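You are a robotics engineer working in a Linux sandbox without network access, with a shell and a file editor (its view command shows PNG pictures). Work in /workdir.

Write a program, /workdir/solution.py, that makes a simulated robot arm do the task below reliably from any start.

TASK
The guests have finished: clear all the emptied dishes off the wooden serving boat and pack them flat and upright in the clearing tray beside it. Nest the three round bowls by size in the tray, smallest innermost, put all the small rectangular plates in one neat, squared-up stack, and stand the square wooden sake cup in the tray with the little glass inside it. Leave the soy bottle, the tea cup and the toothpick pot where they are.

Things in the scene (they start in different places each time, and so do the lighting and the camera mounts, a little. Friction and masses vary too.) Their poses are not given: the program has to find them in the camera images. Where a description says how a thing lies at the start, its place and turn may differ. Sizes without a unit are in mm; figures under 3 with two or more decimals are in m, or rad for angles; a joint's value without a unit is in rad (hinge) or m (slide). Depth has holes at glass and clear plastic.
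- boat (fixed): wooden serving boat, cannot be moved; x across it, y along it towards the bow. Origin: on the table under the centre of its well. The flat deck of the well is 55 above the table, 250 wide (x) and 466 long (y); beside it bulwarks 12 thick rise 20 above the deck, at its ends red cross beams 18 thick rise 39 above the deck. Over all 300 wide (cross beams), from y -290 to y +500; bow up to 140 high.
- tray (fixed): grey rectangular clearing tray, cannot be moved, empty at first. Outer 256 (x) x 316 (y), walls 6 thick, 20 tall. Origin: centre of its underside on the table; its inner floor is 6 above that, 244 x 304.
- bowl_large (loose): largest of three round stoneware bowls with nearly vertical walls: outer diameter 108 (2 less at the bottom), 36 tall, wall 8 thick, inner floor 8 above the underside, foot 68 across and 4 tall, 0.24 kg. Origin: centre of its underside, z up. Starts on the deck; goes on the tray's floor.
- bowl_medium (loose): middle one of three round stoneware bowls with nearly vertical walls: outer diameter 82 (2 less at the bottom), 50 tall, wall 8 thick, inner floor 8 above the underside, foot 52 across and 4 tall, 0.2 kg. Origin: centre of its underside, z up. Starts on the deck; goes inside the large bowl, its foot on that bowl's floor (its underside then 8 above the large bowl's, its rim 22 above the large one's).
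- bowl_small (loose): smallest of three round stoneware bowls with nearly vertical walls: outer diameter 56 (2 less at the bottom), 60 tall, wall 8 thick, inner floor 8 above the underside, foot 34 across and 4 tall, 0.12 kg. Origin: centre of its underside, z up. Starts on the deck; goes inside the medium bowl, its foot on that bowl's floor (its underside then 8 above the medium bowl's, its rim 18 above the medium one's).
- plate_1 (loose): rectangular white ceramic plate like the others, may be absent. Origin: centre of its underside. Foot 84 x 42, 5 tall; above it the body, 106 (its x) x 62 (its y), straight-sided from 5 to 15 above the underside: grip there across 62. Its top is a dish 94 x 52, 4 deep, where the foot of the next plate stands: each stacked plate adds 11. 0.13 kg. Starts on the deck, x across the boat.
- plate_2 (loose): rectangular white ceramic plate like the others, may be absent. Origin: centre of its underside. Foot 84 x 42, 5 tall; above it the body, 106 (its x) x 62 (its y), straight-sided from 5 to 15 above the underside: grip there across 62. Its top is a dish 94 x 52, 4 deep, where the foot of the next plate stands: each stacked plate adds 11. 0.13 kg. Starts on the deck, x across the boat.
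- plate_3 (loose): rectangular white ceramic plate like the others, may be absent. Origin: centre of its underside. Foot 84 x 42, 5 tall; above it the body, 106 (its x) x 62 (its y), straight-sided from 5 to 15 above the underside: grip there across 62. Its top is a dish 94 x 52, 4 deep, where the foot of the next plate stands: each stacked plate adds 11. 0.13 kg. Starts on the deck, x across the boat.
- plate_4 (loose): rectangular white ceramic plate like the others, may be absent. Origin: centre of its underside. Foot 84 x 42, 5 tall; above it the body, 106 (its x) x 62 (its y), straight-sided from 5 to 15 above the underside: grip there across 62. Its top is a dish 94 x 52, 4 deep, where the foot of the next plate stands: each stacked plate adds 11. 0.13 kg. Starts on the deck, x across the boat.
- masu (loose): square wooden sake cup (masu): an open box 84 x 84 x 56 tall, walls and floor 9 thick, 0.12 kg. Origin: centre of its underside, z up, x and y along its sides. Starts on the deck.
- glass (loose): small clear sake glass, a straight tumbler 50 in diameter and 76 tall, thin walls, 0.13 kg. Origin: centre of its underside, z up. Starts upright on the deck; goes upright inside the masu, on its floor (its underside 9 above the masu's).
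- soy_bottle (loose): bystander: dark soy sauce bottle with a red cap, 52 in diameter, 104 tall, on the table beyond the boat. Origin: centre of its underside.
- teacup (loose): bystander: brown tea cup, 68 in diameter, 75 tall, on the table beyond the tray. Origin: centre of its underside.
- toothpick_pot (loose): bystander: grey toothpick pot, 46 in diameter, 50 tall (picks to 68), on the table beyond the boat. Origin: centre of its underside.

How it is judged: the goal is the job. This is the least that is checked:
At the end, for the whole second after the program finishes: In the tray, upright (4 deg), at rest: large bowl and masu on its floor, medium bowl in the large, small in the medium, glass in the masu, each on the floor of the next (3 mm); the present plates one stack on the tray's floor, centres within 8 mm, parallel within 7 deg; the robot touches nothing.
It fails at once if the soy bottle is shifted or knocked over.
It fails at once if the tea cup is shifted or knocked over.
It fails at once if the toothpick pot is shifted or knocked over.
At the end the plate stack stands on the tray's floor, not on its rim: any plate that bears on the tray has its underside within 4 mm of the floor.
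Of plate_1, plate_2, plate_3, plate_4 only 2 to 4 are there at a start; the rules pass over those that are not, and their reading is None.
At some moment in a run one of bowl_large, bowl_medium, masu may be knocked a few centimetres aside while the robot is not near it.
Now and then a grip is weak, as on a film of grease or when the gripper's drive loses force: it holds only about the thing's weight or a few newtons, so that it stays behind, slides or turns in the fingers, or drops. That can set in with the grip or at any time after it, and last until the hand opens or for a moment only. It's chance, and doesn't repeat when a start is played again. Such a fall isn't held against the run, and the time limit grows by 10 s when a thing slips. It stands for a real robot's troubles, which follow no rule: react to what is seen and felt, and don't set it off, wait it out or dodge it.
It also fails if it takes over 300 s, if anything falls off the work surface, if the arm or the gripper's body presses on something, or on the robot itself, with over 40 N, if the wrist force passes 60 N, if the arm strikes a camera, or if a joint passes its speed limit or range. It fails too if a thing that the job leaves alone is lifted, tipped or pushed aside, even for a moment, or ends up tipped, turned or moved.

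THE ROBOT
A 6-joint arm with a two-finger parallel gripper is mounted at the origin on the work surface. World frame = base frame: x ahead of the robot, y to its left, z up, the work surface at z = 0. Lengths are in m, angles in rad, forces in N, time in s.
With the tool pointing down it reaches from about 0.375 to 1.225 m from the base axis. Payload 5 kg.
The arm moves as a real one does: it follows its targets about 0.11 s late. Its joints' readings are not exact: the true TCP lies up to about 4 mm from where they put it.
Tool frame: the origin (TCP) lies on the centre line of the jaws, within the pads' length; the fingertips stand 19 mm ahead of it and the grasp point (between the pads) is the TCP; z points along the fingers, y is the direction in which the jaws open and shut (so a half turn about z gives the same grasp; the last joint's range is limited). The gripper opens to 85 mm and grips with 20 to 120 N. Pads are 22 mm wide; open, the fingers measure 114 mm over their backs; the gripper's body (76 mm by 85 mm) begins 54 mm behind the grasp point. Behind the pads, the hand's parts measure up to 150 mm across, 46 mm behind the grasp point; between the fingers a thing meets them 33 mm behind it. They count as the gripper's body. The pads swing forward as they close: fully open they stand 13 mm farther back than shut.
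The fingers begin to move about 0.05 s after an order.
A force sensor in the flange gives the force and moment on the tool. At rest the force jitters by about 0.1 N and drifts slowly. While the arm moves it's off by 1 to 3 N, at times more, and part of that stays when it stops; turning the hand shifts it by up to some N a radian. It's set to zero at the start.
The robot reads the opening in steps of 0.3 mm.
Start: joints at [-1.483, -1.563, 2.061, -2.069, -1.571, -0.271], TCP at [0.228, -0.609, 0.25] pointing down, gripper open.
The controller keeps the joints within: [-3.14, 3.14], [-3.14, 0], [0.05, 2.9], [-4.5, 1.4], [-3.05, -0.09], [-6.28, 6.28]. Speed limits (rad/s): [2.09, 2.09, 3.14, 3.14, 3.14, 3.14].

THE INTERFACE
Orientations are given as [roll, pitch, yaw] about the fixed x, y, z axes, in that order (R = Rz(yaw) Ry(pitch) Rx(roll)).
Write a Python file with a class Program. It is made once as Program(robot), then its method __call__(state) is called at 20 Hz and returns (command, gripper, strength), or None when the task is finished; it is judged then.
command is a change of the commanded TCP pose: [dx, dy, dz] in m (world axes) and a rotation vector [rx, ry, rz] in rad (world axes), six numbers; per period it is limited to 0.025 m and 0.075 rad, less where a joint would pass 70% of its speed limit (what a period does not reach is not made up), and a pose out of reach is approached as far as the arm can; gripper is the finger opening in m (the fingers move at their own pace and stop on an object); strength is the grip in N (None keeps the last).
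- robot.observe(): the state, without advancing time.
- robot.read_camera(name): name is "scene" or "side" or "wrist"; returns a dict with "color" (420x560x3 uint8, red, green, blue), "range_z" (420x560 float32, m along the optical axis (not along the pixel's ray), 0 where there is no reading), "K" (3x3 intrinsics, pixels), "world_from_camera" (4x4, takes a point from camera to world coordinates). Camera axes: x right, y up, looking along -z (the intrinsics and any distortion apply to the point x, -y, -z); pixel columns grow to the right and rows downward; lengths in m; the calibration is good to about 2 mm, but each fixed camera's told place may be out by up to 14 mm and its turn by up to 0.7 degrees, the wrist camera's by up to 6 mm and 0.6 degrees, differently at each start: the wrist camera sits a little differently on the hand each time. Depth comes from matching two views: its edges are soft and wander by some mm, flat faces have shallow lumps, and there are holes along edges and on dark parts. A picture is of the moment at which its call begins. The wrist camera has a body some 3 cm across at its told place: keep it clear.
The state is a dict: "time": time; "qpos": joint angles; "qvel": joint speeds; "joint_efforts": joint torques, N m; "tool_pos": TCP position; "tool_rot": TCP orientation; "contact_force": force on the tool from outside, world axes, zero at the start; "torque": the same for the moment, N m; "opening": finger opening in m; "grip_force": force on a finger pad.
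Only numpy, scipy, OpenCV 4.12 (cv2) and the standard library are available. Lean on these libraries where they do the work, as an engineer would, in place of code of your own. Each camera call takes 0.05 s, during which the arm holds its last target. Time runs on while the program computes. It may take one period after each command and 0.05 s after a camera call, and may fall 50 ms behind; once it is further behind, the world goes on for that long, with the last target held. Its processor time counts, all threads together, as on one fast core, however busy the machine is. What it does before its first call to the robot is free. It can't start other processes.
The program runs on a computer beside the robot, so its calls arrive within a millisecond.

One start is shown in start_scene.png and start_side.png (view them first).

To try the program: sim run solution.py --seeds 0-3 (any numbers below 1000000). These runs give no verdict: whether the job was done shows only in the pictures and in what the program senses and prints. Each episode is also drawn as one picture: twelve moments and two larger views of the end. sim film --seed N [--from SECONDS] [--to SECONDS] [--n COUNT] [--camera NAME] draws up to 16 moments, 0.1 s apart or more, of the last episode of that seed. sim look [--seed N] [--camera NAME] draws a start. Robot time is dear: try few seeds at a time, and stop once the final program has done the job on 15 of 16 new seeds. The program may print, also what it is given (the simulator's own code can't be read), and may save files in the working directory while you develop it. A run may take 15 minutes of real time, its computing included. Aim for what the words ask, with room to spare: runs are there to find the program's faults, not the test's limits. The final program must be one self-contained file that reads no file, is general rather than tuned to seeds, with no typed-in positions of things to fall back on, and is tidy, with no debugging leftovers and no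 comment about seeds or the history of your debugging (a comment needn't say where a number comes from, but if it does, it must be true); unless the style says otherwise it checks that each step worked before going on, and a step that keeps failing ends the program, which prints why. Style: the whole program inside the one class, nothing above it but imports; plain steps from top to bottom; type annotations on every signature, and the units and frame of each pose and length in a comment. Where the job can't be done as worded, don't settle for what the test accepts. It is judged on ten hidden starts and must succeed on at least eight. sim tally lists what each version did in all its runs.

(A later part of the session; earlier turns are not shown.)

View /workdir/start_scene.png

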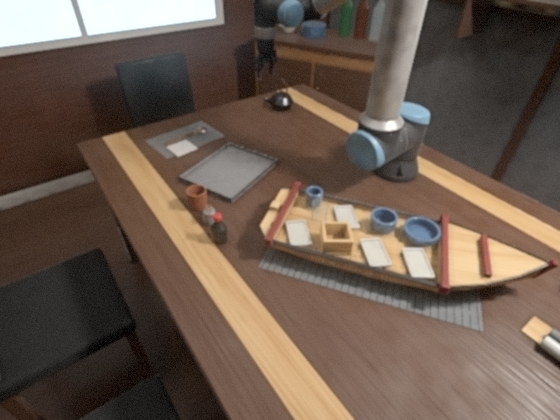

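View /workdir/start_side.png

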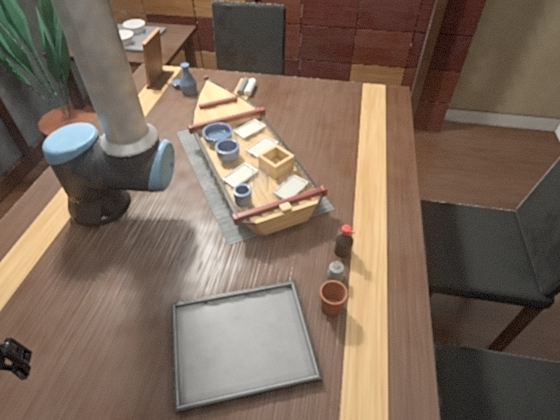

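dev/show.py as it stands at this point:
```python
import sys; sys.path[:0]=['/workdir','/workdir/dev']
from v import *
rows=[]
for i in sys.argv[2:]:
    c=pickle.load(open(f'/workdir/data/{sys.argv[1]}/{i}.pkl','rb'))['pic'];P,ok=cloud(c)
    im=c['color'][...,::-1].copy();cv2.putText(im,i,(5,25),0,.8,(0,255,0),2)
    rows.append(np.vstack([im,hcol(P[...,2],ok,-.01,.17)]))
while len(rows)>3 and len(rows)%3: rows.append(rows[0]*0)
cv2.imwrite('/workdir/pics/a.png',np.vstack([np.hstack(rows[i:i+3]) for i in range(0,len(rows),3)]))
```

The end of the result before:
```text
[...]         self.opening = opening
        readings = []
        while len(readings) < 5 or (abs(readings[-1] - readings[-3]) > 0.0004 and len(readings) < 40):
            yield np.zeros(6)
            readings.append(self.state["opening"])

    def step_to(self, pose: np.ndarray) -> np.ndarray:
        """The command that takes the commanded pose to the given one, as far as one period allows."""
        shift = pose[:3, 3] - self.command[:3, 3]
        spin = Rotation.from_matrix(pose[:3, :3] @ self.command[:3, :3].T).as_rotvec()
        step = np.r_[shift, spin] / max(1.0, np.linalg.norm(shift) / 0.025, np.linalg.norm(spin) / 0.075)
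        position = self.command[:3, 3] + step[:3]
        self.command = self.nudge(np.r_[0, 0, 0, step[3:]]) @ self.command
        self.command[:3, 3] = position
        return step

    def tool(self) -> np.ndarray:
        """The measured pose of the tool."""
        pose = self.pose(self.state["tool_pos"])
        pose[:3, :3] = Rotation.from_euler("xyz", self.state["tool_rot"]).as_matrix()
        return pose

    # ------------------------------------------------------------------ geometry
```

```bash
cd /workdir; cat > dev/ends.py <<'E'
import cv2,numpy as np,glob,sys,os
a=[]
for s in range(int(sys.argv[1]),int(sys.argv[2])+1):
    im=cv2.imread(max(glob.glob(f'/workdir/pics/film_*_{s}.png'),key=os.path.getmtime))[675:];im=cv2.resize(im,(960,360),interpolation=cv2.INTER_AREA);cv2.putText(im,str(s),(10,50),0,1,(0,255,0),2);a.append(im)
cv2.imwrite('/workdir/pics/a.png',np.vstack([np.hstack(a[i:i+2]) for i in range(0,len(a),2)]))
E
sim run solution.py --seeds 100-107 > data/f1.txt; grep -v ": packed\|drawn" data/f1.txt; python3 dev/ends.py 100 107
```

View /workdir/pics/a.png

```text
seed 100: ran (169.8 s, 5.4 s of it while the program computed)
  peaks (forces smoothed over 0.04 s; joint_speed as a share of its limit): {'wrist_N': 20.74, 'joint_speed': 0.49}
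  printed:
      20.1 s  on the deck: masu, glass, bowl_large, bowl_medium, bowl_small, plate, plate, plate, plate
     168.4 s  done: all dishes are packed
seed 101: ran (148.53 s, 4.33 s of it while the program computed)
  peaks (forces smoothed over 0.04 s; joint_speed as a share of its limit): {'wrist_N': 15.84, 'joint_speed': 0.53}
  printed:
      19.8 s  on the deck: masu, glass, bowl_large, bowl_medium, bowl_small, plate, plate
      58.8 s  the grip gave way
      60.0 s  bowl_large: dropped on the way
     147.2 s  done: all dishes are packed
seed 102: ran (136.12 s, 3.88 s of it while the program computed)
  peaks (forces smoothed over 0.04 s; joint_speed as a share of its limit): {'wrist_N': 19.04, 'joint_speed': 0.53}
  printed:
      19.5 s  on the deck: masu, glass, bowl_large, bowl_medium, bowl_small, plate, plate
     134.8 s  done: all dishes are packed
seed 103: ran (136.89 s, 4.14 s of it while the program computed)
  peaks (forces smoothed over 0.04 s; joint_speed as a share of its limit): {'wrist_N': 20.28, 'joint_speed': 0.44}
  printed:
      19.1 s  on the deck: masu, glass, bowl_large, bowl_medium, bowl_small, plate, plate
     135.5 s  done: all dishes are packed
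seed 104: ran (134.82 s, 4.12 s of it while the program computed)
  peaks (forces smoothed over 0.04 s; joint_speed as a share of its limit): {'wrist_N': 19.62, 'joint_speed': 0.44}
  printed:
      19.6 s  on the deck: masu, glass, bowl_large, bowl_medium, bowl_small, plate, plate
     133.5 s  done: all dishes are packed
seed 105: ran (143.87 s, 3.82 s of it while the program computed)
  peaks (forces smoothed over 0.04 s; joint_speed as a share of its limit): {'wrist_N': 18.73, 'joint_speed': 0.49}
  printed:
      19.1 s  on the deck: masu, glass, bowl_large, bowl_medium, bowl_small, plate, plate
     142.5 s  done: all dishes are packed
seed 106: ran (162.88 s, 4.68 s of it while the program computed)
  peaks (forces smoothed over 0.04 s; joint_speed as a share of its limit): {'wrist_N': 16.55, 'joint_speed': 0.51}
  printed:
      19.9 s  on the deck: masu, glass, bowl_large, bowl_medium, bowl_small, plate, plate, plate
      43.2 s  the grip gave way
     161.5 s  done: all dishes are packed
seed 107: ran (164.51 s, 5.11 s of it while the program computed)
  peaks (forces smoothed over 0.04 s; joint_speed as a share of its limit): {'wrist_N': 17.65, 'joint_speed': 0.52}
  printed:
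      20.1 s  on the deck: masu, glass, bowl_large, bowl_medium, bowl_small, plate, plate, plate, plate
     163.2 s  done: all dishes are packed
8 run
```

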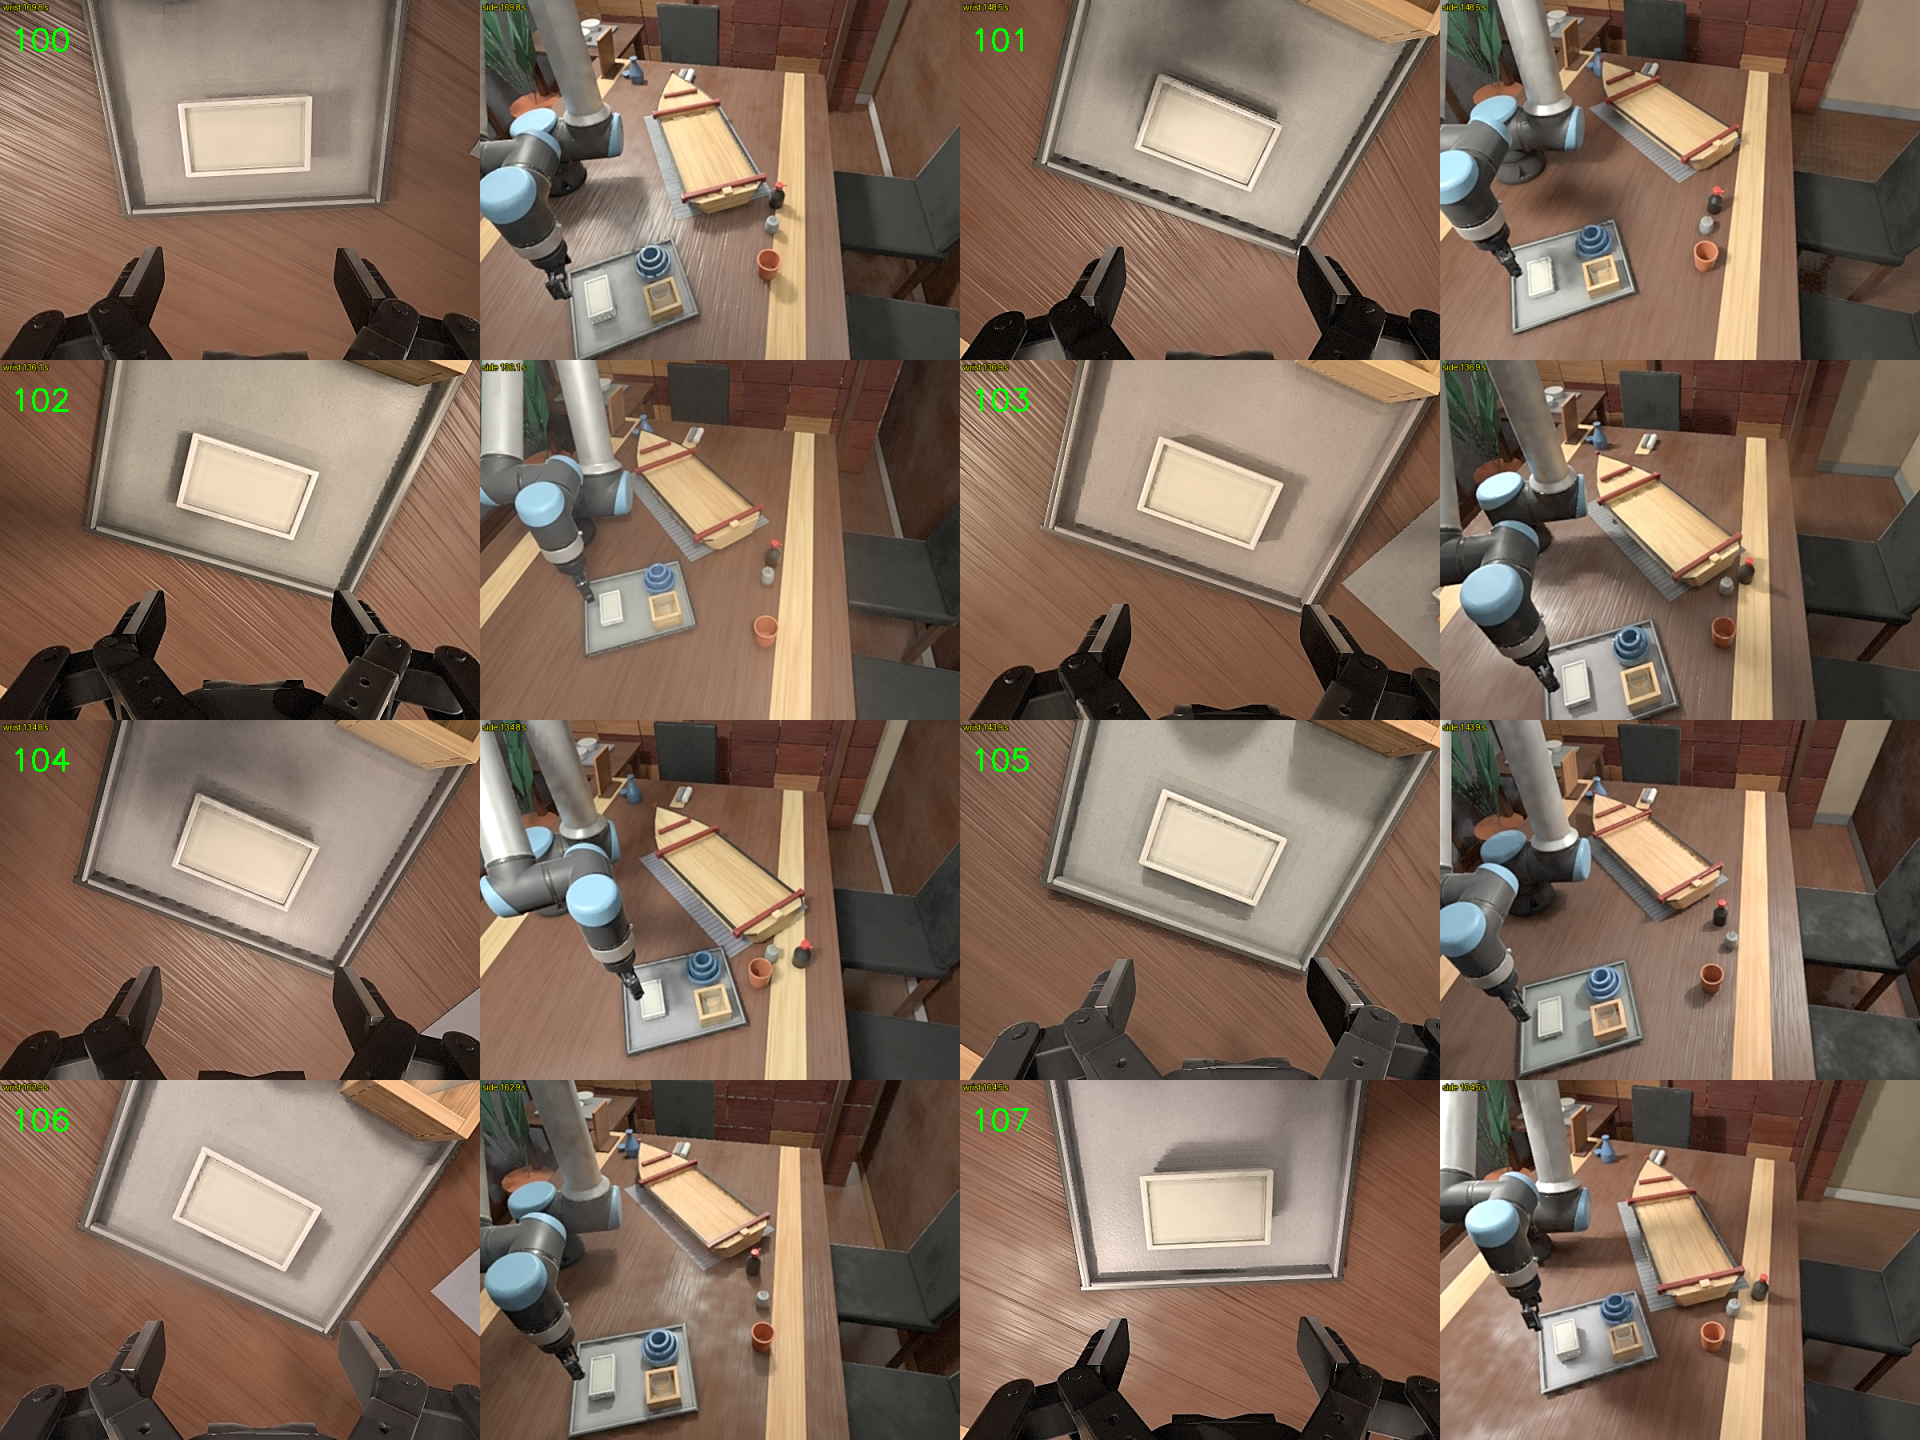

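```bash
cd /workdir; sim run solution.py --seeds 108-115 > data/f2.txt; grep -v ": packed\|drawn" data/f2.txt; python3 dev/ends.py 108 115
```

View /workdir/pics/a.png

```text
seed 108: ran (135.92 s, 4.02 s of it while the program computed)
  peaks (forces smoothed over 0.04 s; joint_speed as a share of its limit): {'wrist_N': 15.98, 'joint_speed': 0.52}
  printed:
      19.7 s  on the deck: masu, glass, bowl_large, bowl_medium, bowl_small, plate, plate
     115.4 s  the grip gave way
     134.6 s  done: all dishes are packed
seed 109: ran (137.03 s, 4.08 s of it while the program computed)
  peaks (forces smoothed over 0.04 s; joint_speed as a share of its limit): {'wrist_N': 20.48, 'joint_speed': 0.5}
  printed:
      19.5 s  on the deck: masu, glass, bowl_large, bowl_medium, bowl_small, plate, plate
     135.7 s  done: all dishes are packed
seed 110: ran (172.14 s, 5.34 s of it while the program computed)
  peaks (forces smoothed over 0.04 s; joint_speed as a share of its limit): {'wrist_N': 17.23, 'joint_speed': 0.51}
  printed:
      20.5 s  on the deck: masu, glass, bowl_large, bowl_medium, bowl_small, plate, plate, plate, plate
     170.8 s  done: all dishes are packed
seed 111: ran (169.2 s, 5.35 s of it while the program computed)
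  peaks (forces smoothed over 0.04 s; joint_speed as a share of its limit): {'wrist_N': 17.13, 'joint_speed': 0.44}
  printed:
      20.3 s  on the deck: masu, glass, bowl_large, bowl_medium, bowl_small, plate, plate, plate, plate
     167.8 s  done: all dishes are packed
seed 112: ran (160.25 s, 4.9 s of it while the program computed)
  peaks (forces smoothed over 0.04 s; joint_speed as a share of its limit): {'wrist_N': 20.22, 'joint_speed': 0.47}
  printed:
      20.1 s  on the deck: masu, glass, bowl_large, bowl_medium, bowl_small, plate, plate, plate
      27.9 s  masu: the grip was too weak to carry it
      49.2 s  the grip gave way
     158.9 s  done: all dishes are packed
seed 113: ran (148.74 s, 4.19 s of it while the program computed)
  peaks (forces smoothed over 0.04 s; joint_speed as a share of its limit): {'wrist_N': 16.83, 'joint_speed': 0.5}
  printed:
      19.4 s  on the deck: masu, glass, bowl_large, bowl_medium, bowl_small, plate, plate
      26.1 s  the grip gave way
     121.8 s  plate: the grip was too weak to carry it
     147.4 s  done: all dishes are packed
seed 114: ran (169.76 s, 5.31 s of it while the program computed)
  peaks (forces smoothed over 0.04 s; joint_speed as a share of its limit): {'wrist_N': 16.68, 'joint_speed': 0.49}
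  printed:
      20.1 s  on the deck: masu, glass, bowl_large, bowl_medium, bowl_small, plate, plate, plate, plate
     168.4 s  done: all dishes are packed
seed 115: ran (165.61 s, 4.41 s of it while the program computed)
  peaks (forces smoothed over 0.04 s; joint_speed as a share of its limit): {'wrist_N': 19.39, 'joint_speed': 0.51}
  printed:
      19.6 s  on the deck: masu, glass, bowl_large, bowl_medium, bowl_small, plate, plate, plate
      59.7 s  bowl_large: the grip was too weak to carry it
     164.3 s  done: all dishes are packed
8 run
```

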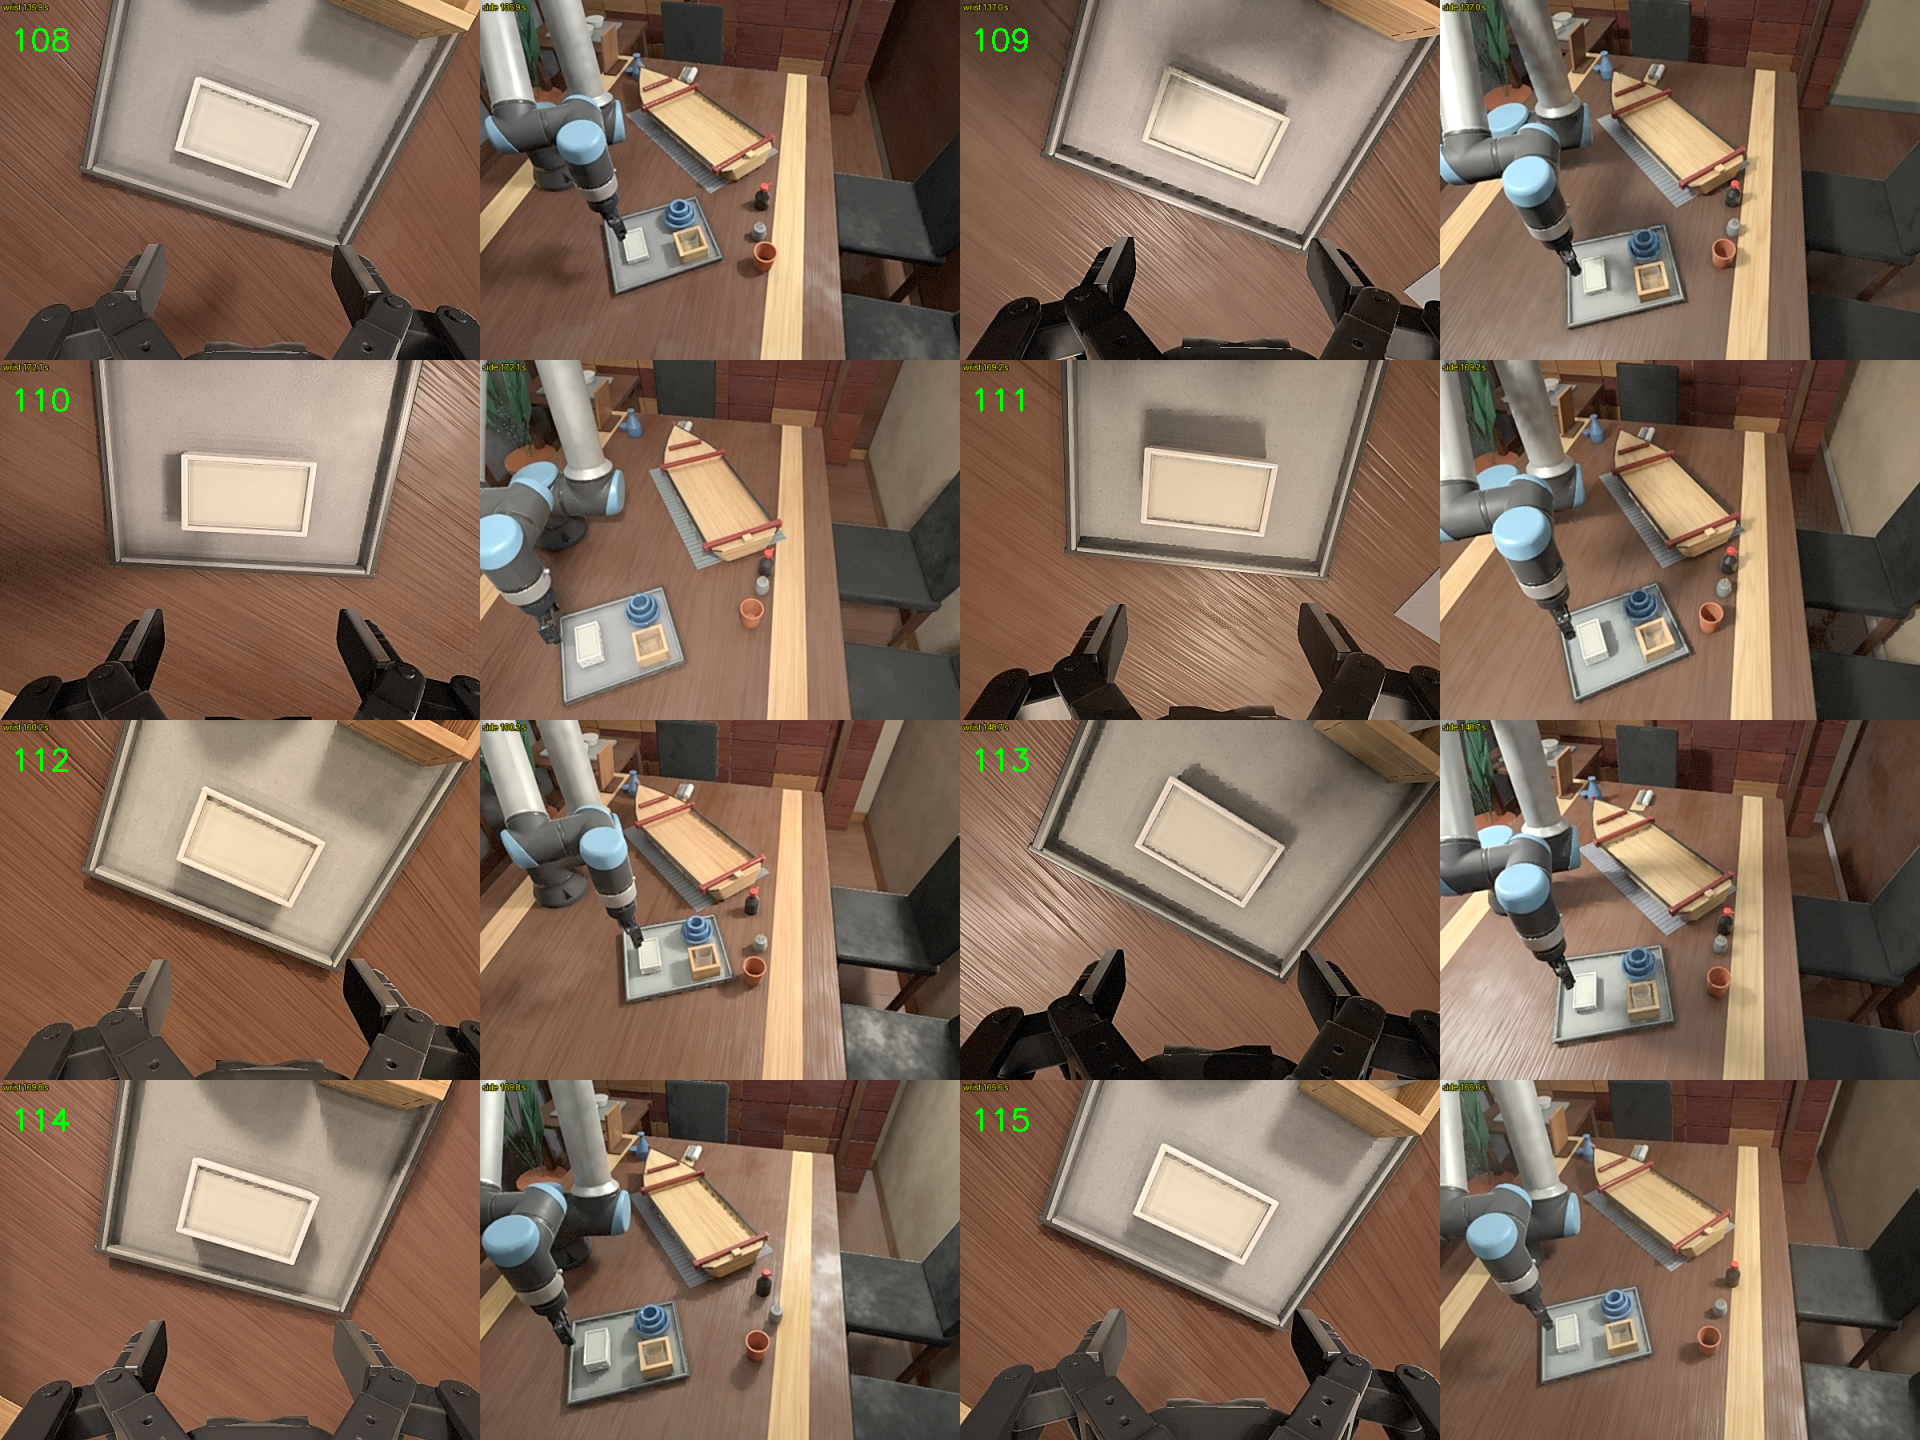

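```bash
cd /workdir; sim tally; python3 -c "
import cv2,glob
im=cv2.imread(glob.glob('pics/film_*_113.png')[-1])[675:,600:];cv2.imwrite('pics/b.png',cv2.resize(im[260:430,110:310],None,fx=4,fy=4,interpolation=cv2.INTER_CUBIC))"; grep -n -i "seed\|debug\|open(" solution.py; rm -rf data/[0-9]* data/*.pkl __pycache__
```

View /workdir/pics/b.png

```text
version 1, dev/probe0.py: 2 runs, on seeds 0-1; peak wrist force 0 N, highest fall 0 mm, largest shift of a thing to be left alone 0 mm
version 2, dev/probe1.py: 2 runs, on seeds 1-2; peak wrist force 78 N, highest fall 0 mm, largest shift of a thing to be left alone 0 mm
version 3, dev/dbg.py: 1 runs, on seeds 1; peak wrist force 42 N, highest fall 0 mm, largest shift of a thing to be left alone 0 mm
version 4, dev/dbg.py: 1 runs, on seeds 1; peak wrist force 43 N, highest fall 0 mm, largest shift of a thing to be left alone 0 mm
version 5, dev/dbg.py: 4 runs, on seeds 1-4; peak wrist force 19 N, highest fall 0 mm, largest shift of a thing to be left alone 0 mm
version 6, dev/dbg.py: 8 runs, on seeds 3-10; peak wrist force 19 N, highest fall 0 mm, largest shift of a thing to be left alone 0 mm
version 7, dev/dbg.py: 4 runs, on seeds 11-14; peak wrist force 63 N, highest fall 66 mm, largest shift of a thing to be left alone 0 mm
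version 8, dev/dbg.py: 3 runs, on seeds 11-13; peak wrist force 23 N, highest fall 59 mm, largest shift of a thing to be left alone 0 mm
version 9, dev/dbg.py: 2 runs, on seeds 11,13; peak wrist force 22 N, highest fall 75 mm, largest shift of a thing to be left alone 0 mm
version 10, dev/dbg.py: 1 runs, on seeds 2; peak wrist force 18 N, highest fall 0 mm, largest shift of a thing to be left alone 0 mm
version 11, solution.py as it stands: 16 runs, on seeds 100-115; peak wrist force 21 N, highest fall 4 mm, largest shift of a thing to be left alone 0 mm
```

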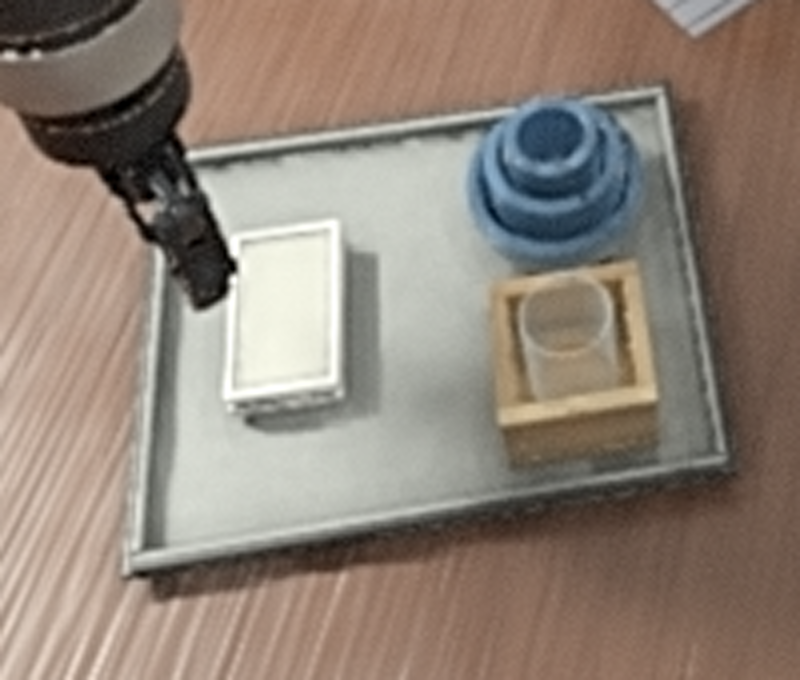

